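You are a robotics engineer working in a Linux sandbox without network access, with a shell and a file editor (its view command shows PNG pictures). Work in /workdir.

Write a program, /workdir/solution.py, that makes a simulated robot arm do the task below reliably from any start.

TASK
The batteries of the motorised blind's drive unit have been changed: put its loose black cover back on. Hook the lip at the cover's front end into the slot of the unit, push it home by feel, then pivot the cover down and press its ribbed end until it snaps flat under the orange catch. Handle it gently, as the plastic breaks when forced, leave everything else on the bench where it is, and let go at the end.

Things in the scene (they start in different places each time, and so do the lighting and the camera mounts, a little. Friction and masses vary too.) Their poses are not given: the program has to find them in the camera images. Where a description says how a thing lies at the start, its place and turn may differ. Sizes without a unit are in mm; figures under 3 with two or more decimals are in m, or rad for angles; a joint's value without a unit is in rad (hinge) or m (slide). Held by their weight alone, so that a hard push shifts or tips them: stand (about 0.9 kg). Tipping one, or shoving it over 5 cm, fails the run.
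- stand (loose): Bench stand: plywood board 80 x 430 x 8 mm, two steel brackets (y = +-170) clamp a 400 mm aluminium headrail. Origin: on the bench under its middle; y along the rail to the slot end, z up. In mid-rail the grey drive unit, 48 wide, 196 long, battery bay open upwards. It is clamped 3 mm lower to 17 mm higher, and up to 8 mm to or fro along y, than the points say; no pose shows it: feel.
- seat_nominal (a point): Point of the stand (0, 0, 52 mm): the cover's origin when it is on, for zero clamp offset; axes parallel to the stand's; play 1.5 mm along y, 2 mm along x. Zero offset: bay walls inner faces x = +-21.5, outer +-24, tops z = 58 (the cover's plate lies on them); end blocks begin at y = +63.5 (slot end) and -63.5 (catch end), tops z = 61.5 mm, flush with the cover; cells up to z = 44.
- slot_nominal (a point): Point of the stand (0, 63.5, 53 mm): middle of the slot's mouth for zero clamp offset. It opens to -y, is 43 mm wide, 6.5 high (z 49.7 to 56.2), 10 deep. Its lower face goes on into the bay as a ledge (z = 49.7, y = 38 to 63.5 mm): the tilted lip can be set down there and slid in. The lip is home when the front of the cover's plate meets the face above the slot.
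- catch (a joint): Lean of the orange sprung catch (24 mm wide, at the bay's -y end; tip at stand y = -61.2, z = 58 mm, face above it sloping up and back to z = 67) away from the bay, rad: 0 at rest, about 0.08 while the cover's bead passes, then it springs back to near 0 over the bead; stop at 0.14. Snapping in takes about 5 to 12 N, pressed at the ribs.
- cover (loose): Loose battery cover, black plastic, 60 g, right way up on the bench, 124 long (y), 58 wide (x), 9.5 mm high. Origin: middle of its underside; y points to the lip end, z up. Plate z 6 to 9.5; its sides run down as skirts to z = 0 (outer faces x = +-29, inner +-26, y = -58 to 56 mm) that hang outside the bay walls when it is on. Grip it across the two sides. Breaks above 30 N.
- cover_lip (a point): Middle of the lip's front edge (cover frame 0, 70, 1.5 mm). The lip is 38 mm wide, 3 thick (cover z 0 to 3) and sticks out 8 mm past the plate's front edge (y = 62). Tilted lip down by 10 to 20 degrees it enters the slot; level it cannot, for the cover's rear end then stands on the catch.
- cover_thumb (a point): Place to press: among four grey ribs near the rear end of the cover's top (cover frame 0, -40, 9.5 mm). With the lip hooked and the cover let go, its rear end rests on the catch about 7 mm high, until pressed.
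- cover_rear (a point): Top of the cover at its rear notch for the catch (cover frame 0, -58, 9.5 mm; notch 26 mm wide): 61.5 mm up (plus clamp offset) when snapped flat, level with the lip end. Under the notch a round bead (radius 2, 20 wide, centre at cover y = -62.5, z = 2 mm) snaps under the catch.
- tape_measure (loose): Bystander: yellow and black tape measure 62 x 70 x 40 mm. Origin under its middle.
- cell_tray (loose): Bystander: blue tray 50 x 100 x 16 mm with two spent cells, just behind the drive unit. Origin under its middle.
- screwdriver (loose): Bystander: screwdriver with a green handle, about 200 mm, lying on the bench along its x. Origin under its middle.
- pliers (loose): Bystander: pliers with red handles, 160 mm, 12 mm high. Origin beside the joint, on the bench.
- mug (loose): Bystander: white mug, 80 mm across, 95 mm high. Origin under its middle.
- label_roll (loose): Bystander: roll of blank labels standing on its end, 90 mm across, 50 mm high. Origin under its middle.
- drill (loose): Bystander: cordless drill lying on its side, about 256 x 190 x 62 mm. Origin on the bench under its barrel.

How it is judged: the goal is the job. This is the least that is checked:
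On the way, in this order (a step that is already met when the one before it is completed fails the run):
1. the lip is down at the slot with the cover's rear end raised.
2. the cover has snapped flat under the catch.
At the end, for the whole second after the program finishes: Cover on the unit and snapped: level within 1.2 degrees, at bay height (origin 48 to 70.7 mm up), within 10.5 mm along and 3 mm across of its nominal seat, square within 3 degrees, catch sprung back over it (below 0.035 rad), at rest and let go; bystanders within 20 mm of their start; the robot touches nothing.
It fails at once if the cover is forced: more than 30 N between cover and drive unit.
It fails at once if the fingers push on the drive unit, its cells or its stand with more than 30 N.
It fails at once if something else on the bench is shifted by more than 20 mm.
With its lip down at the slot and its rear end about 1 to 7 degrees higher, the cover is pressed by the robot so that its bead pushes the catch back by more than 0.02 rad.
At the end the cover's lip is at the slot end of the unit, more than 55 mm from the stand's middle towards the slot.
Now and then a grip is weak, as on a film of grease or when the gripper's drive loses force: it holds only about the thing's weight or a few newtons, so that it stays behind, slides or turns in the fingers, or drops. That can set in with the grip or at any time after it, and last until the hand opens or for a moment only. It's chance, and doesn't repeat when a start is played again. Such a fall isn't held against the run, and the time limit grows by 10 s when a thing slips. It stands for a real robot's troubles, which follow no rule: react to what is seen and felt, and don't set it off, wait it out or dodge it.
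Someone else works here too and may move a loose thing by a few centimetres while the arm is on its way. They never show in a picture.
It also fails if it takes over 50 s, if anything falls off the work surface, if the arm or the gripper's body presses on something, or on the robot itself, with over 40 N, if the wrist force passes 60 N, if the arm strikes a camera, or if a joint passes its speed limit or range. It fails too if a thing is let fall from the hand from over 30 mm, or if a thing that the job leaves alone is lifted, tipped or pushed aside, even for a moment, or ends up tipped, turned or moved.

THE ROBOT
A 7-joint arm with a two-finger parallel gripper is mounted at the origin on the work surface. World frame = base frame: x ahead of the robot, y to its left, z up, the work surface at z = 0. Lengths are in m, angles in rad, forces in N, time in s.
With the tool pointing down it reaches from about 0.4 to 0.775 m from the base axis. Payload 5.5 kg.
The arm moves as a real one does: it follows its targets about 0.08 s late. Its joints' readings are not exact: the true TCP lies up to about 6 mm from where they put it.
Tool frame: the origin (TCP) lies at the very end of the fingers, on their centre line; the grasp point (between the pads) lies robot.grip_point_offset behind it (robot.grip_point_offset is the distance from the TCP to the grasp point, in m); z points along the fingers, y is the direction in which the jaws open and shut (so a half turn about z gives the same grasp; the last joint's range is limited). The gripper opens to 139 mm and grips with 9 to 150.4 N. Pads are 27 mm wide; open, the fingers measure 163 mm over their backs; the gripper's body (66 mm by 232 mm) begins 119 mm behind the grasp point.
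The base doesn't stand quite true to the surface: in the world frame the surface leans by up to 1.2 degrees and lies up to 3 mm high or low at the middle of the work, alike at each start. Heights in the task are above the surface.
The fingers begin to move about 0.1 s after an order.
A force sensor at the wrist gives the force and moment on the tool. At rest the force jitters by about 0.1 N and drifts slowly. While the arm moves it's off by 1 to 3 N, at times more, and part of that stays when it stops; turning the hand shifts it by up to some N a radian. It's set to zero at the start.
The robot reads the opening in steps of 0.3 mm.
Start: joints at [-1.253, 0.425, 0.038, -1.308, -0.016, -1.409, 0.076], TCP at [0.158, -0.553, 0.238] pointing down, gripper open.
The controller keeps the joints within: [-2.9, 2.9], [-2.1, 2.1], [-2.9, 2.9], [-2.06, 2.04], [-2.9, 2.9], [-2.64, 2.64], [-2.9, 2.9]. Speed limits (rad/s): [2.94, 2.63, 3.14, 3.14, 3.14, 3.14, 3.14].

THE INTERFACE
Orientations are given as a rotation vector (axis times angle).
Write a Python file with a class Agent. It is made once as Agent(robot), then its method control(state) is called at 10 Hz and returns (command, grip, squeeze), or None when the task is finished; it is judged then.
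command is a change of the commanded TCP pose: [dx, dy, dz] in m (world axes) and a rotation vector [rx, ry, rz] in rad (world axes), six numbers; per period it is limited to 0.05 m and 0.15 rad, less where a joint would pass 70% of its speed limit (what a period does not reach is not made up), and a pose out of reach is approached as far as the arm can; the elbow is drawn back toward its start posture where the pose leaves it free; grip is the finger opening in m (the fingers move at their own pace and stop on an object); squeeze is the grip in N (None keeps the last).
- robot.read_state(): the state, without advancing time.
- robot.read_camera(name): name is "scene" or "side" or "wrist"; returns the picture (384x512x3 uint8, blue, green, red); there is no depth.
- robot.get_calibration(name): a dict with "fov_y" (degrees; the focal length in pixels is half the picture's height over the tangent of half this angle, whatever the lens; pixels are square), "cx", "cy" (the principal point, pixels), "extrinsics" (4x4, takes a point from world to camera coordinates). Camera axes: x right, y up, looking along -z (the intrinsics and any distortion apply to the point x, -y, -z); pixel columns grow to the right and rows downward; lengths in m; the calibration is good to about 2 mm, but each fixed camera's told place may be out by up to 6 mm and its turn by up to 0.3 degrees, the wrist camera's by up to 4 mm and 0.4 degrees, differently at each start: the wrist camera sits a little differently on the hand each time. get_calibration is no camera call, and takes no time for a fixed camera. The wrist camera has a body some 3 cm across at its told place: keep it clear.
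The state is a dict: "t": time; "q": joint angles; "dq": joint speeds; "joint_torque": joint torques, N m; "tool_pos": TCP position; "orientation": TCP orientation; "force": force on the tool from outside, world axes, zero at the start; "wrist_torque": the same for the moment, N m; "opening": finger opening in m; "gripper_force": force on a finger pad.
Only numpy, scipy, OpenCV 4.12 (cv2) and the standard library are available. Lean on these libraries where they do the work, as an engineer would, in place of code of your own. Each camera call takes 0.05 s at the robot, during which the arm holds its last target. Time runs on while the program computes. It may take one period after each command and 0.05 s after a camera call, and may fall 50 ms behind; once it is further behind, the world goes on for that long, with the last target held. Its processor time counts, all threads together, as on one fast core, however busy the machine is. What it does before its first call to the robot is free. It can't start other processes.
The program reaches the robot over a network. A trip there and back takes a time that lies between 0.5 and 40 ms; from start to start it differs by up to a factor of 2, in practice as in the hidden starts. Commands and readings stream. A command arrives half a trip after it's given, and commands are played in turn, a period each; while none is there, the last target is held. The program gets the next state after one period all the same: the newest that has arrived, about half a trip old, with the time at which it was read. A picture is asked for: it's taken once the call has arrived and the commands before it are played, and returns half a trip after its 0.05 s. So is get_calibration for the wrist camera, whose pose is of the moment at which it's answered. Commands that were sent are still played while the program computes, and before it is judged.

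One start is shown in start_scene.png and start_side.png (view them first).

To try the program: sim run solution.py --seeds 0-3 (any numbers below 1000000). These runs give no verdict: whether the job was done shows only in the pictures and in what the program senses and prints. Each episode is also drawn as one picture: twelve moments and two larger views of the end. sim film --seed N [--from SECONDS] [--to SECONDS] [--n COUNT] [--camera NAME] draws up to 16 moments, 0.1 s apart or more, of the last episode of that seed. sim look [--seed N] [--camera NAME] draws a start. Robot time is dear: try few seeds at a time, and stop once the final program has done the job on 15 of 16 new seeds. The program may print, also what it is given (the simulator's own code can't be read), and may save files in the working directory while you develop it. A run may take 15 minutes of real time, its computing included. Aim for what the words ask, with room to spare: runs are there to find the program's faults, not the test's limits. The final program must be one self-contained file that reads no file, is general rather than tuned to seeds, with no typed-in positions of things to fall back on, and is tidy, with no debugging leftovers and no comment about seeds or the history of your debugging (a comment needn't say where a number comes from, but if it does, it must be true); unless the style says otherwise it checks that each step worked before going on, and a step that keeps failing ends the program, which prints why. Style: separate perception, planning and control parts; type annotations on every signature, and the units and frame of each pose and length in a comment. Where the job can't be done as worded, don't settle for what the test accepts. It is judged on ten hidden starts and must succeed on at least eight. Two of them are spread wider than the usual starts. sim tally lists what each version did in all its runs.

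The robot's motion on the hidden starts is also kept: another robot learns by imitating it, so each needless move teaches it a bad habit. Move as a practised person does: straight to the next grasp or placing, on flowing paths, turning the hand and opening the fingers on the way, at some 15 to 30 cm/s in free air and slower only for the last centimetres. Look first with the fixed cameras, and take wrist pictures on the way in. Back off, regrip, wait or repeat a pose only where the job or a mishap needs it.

View /workdir/start_scene.png

View /workdir/start_side.png

```bash
cd /workdir; ls -la; sim --help; sim run --help; sim look --help; sim film --help; nproc; python3 -V
```

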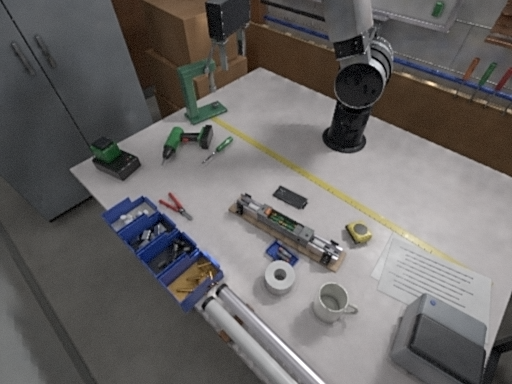

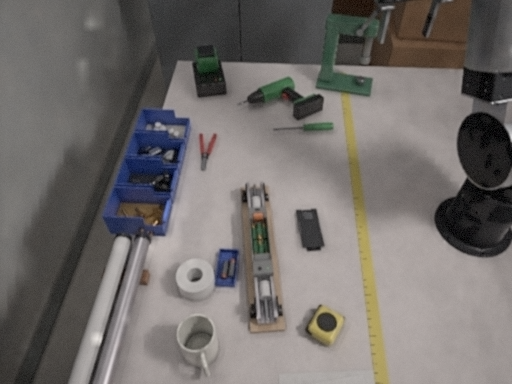

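```text
total 564
drwxr-xr-x  3 agent agent   4096 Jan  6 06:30 .
drwxr-xr-x 23 root  root    4096 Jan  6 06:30 ..
drwxr-xr-x  2 agent agent   4096 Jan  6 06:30 pics
-rw-r--r--  1 agent agent 294052 Jan  1  1970 start_scene.png
-rw-r--r--  1 agent agent 266595 Jan  1  1970 start_side.png
usage: sim [-h] {run,look,film,tally} ...

positional arguments:
  {run,look,film,tally}

options:
  -h, --help            show this help message and exit
usage: sim run [-h] [--seeds SEEDS] [--film] program

positional arguments:
  program

options:
  -h, --help     show this help message and exit
  --seeds SEEDS
  --film
usage: sim look [-h] [--seed SEED] [--camera CAMERA]

options:
  -h, --help       show this help message and exit
  --seed SEED
  --camera CAMERA
usage: sim film [-h] [--seed SEED] [--from START] [--to STOP] [--n N]
                [--camera CAMERA]

options:
  -h, --help       show this help message and exit
  --seed SEED
  --from START
  --to STOP
  --n N
  --camera CAMERA
4
Python 3.13.15
```

```bash
cd /workdir; mkdir -p dev; cat > probe.py <<'E'
import numpy as np, cv2, pickle, time, os
class Agent:
    def __init__(s, robot):
        s.r=robot
        print([a for a in dir(robot) if not a.startswith('_')], robot.grip_point_offset)
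        st=robot.read_state(); print(st)
        d={'st':st}
        for n in ['scene','side','wrist']:
            d[n]=(robot.read_camera(n),robot.get_calibration(n)); print(n,d[n][1])
        k=len([f for f in os.listdir('dev') if f.startswith('p')])
        pickle.dump(d,open('dev/p%d.pkl'%k,'wb'))
    def control(s,st): return None
E
sim run probe.py --seeds 0; ls pics dev; sim look --seed 1; sim look --seed 1 --camera wrist
```

```text
seed 0: ran (1.48 s)
  peaks (forces smoothed over 0.04 s; joint_speed as a share of its limit): {'wrist_N': 0.04, 'joint_speed': 0.0}
  printed:
    ['IKError', 'get_calibration', 'grip_point_offset', 'read_camera', 'read_state'] 0.0115
    {'t': 0.0, 'q': array([-1.25342276,  0.42537745,  0.03771531, -1.30897416, -0.01553388,
           -1.40886815,  0.07644648]), 'dq': array([-0.00203703, -0.000819  , -0.00173842,  0.00019026,  0.00073887,
            0.00273807,  0.00057117]), 'joint_torque': array([-2.13529815e-01, -6.13006424e+01, -3.00125012e+00,  2.57828160e+01,
           -1.85179141e+00, -2.86338532e-02,  3.28464839e-02]), 'tool_pos': array([ 0.15767252, -0.55252561,  0.23788364]), 'orientation': array([-2.50688809e+00,  1.89191357e+00,  1.57345719e-03]), 'force': array([0., 0., 0.]), 'wrist_torque': array([-0.00199069, -0.00128765, -0.00299431]), 'gripper_force': 0.0, 'opening': 0.138621}
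    scene {'fov_y': 68.8052056630378, 'cx': 254.78970816065635, 'cy': 194.0710957170938, 'extrinsics': array([[-0.7191945 ,  0.69467934,  0.01341201,  0.43519312],
           [-0.54375331, -0.57474939,  0.6115517 ,  0.24806322],
           [ 0.43254088,  0.4325318 ,  0.79109079, -1.29697788],
           [ 0.        ,  0.        ,  0.        ,  1.        ]])}
    side {'fov_y': 49.493288491233734, 'cx': 256.61858083913216, 'cy': 183.98431757283683, 'extrinsics': array([[-0.99911139, -0.0392627 ,  0.01532565,  0.57618295],
           [ 0.03982087, -0.76019035,  0.64847893, -0.10666997],
           [-0.01381062,  0.64851297,  0.76107831, -1.14186711],
           [ 0.        ,  0.        ,  0.        ,  1.        ]])}
    wrist {'fov_y': 69.81151037341041, 'cx': 253.73574012462495, 'cy': 194.55010743539435, 'extrinsics': array([[-9.61722885e-01, -2.74022081e-01,  9.95286237e-04,
            -1.75993752e-02],
           [ 2.68223799e-01, -9.42103836e-01, -2.01237064e-01,
            -5.36687382e-01],
           [ 5.60810621e-02, -1.93267330e-01,  9.79542063e-01,
            -5.99145972e-01],
           [ 0.00000000e+00,  0.00000000e+00,  0.00000000e+00,
             1.00000000e+00]])}
1 run
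dev:
p0.pkl

pics:
picture: /workdir/pics/look_1.png
picture: /workdir/pics/look_2.png
```

View /workdir/pics/look_1.png

View /workdir/pics/look_2.png

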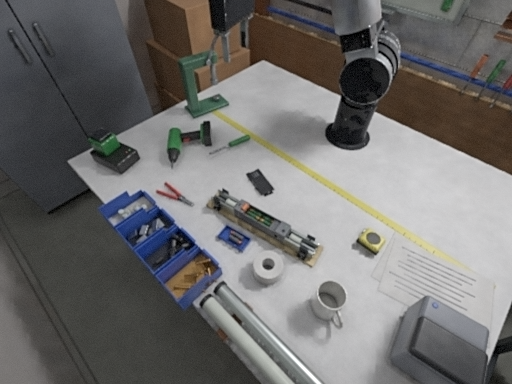

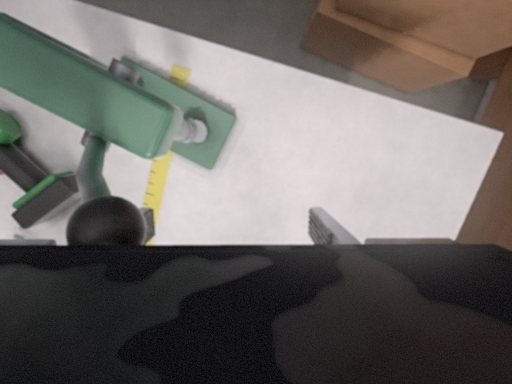

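```bash
cd /workdir; sed -i 's/print(st)/pass/; s/; print(n,d\[n\]\[1\])//' probe.py; sim run probe.py --seeds 1-11 | grep seed; ls dev; cat > dev/v.py <<'E'
import pickle,numpy as np,cv2
from scipy.spatial.transform import Rotation as R
np.set_printoptions(precision=4,suppress=True)
def rect(im,c,z,x0=.3,x1=.85,y0=-.35,y1=.35,res=.0015):
    xs=np.arange(x1,x0,-res); ys=np.arange(y1,y0,-res)
    X,Y=np.meshgrid(xs,ys,indexing='ij')
    P=np.stack([X,Y,0*X+z,0*X+1],-1)@c['extrinsics'].T
    f=192/np.tan(np.radians(c['fov_y'])/2)
    u=c['cx']+f*P[...,0]/-P[...,2]; v=c['cy']-f*P[...,1]/-P[...,2]
    return cv2.remap(im,u.astype('f4'),v.astype('f4'),cv2.INTER_CUBIC)
if __name__=='__main__':
  T=[]
  for k in range(12):
    d=pickle.load(open(f'dev/p{k}.pkl','rb'))
    st=d['st'];Tt=np.eye(4);Tt[:3,:3]=R.from_rotvec(st['orientation']).as_matrix();Tt[:3,3]=st['tool_pos']
    H=np.linalg.inv(Tt)@np.linalg.inv(d['wrist'][1]['extrinsics'])
    print(k,st['tool_pos'],H[:3,3],R.from_matrix(H[:3,:3]).as_rotvec(),[(np.linalg.inv(d[n][1]['extrinsics'])[:3,3],round(d[n][1]['fov_y'],1)) for n in('scene','side')],list(d['wrist'][1]), d['wrist'][1]['fov_y'])
    T.append(rect(*d['side'],0.01))
  print(H)
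  cv2.imwrite('dev/a.png',np.vstack([np.hstack(T[i:i+4]) for i in (0,4,8)]))
E
python3 dev/v.py
```

View /workdir/dev/a.png

```text
seed 1: ran (1.47 s)
seed 2: ran (1.48 s)
seed 3: ran (1.48 s)
seed 4: ran (1.5 s)
seed 5: ran (1.49 s)
seed 6: ran (1.49 s)
seed 7: ran (1.49 s)
seed 8: ran (1.47 s)
seed 9: ran (1.49 s)
seed 10: ran (1.49 s)
seed 11: ran (1.49 s)
p0.pkl
p1.pkl
p10.pkl
p11.pkl
p2.pkl
p3.pkl
p4.pkl
p5.pkl
p6.pkl
p7.pkl
p8.pkl
p9.pkl
0 [ 0.1577 -0.5525  0.2379] [ 0.0714  0.0173 -0.2411] [2.1146 2.1154 0.2124] [(array([1.0089, 0.4012, 0.8685]), 68.8), (array([0.5641, 0.682 , 0.9294]), 49.5)] ['fov_y', 'cx', 'cy', 'extrinsics'] 69.81151037341041
1 [ 0.1577 -0.5525  0.2379] [ 0.0714  0.0173 -0.2411] [2.1146 2.1154 0.2124] [(array([1.0116, 0.3801, 0.83  ]), 68.8), (array([0.5637, 0.6963, 0.9439]), 49.5)] ['fov_y', 'cx', 'cy', 'extrinsics'] 69.81151037341041
2 [ 0.1577 -0.5526  0.2379] [ 0.0713  0.0174 -0.2411] [2.1145 2.1155 0.2125] [(array([1.0282, 0.4075, 0.8543]), 68.8), (array([0.56  , 0.7001, 0.9657]), 49.5)] ['fov_y', 'cx', 'cy', 'extrinsics'] 69.81151037341041
3 [ 0.1577 -0.5525  0.2379] [ 0.0714  0.0174 -0.2411] [2.1146 2.1154 0.2124] [(array([1.0274, 0.392 , 0.8554]), 68.8), (array([0.5437, 0.7059, 0.9303]), 49.5)] ['fov_y', 'cx', 'cy', 'extrinsics'] 69.81151037341041
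4 [ 0.1577 -0.5526  0.2379] [ 0.0713  0.0174 -0.2411] [2.1145 2.1155 0.2125] [(array([1.025 , 0.4171, 0.8553]), 68.8), (array([0.5794, 0.669 , 0.9582]), 49.5)] ['fov_y', 'cx', 'cy', 'extrinsics'] 69.81151037341041
5 [ 0.1577 -0.5525  0.2379] [ 0.0714  0.0174 -0.2411] [2.1145 2.1155 0.2124] [(array([1.0152, 0.3891, 0.8543]), 68.8), (array([0.5468, 0.6929, 0.9494]), 49.5)] ['fov_y', 'cx', 'cy', 'extrinsics'] 69.81151037341041
6 [ 0.1576 -0.5526  0.2379] [ 0.0714  0.0173 -0.2411] [2.1146 2.1154 0.2125] [(array([1.0105, 0.3955, 0.861 ]), 68.8), (array([0.5643, 0.6825, 0.9427]), 49.5)] ['fov_y', 'cx', 'cy', 'extrinsics'] 69.81151037341041
7 [ 0.1577 -0.5526  0.2379] [ 0.0713  0.0173 -0.2411] [2.1146 2.1153 0.2125] [(array([1.0421, 0.4007, 0.8291]), 68.8), (array([0.5788, 0.6834, 0.968 ]), 49.5)] ['fov_y', 'cx', 'cy', 'extrinsics'] 69.81151037341041
8 [ 0.1577 -0.5525  0.2378] [ 0.0714  0.0173 -0.2412] [2.1147 2.1154 0.2123] [(array([1.0031, 0.3843, 0.8293]), 68.8), (array([0.5457, 0.6776, 0.9498]), 49.5)] ['fov_y', 'cx', 'cy', 'extrinsics'] 69.81151037341041
9 [ 0.1577 -0.5526  0.2379] [ 0.0713  0.0174 -0.2411] [2.1145 2.1154 0.2126] [(array([1.0164, 0.4085, 0.8412]), 68.8), (array([0.5773, 0.6984, 0.9522]), 49.5)] ['fov_y', 'cx', 'cy', 'extrinsics'] 69.81151037341041
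10 [ 0.1577 -0.5525  0.2379] [ 0.0713  0.0174 -0.2411] [2.1146 2.1155 0.2124] [(array([1.012 , 0.4063, 0.8526]), 68.8), (array([0.5813, 0.7006, 0.9685]), 49.5)] ['fov_y', 'cx', 'cy', 'extrinsics'] 69.81151037341041
11 [ 0.1577 -0.5525  0.2378] [ 0.0714  0.0174 -0.2412] [2.1146 2.1154 0.2124] [(array([1.0036, 0.4178, 0.8536]), 68.8), (array([0.5709, 0.6797, 0.9719]), 49.5)] ['fov_y', 'cx', 'cy', 'extrinsics'] 69.81151037341041
[[-0.0003  0.9798  0.1999  0.0714]
 [ 1.      0.0005 -0.001   0.0174]
 [-0.0011  0.1999 -0.9798 -0.2412]
 [ 0.      0.      0.      1.    ]]
```

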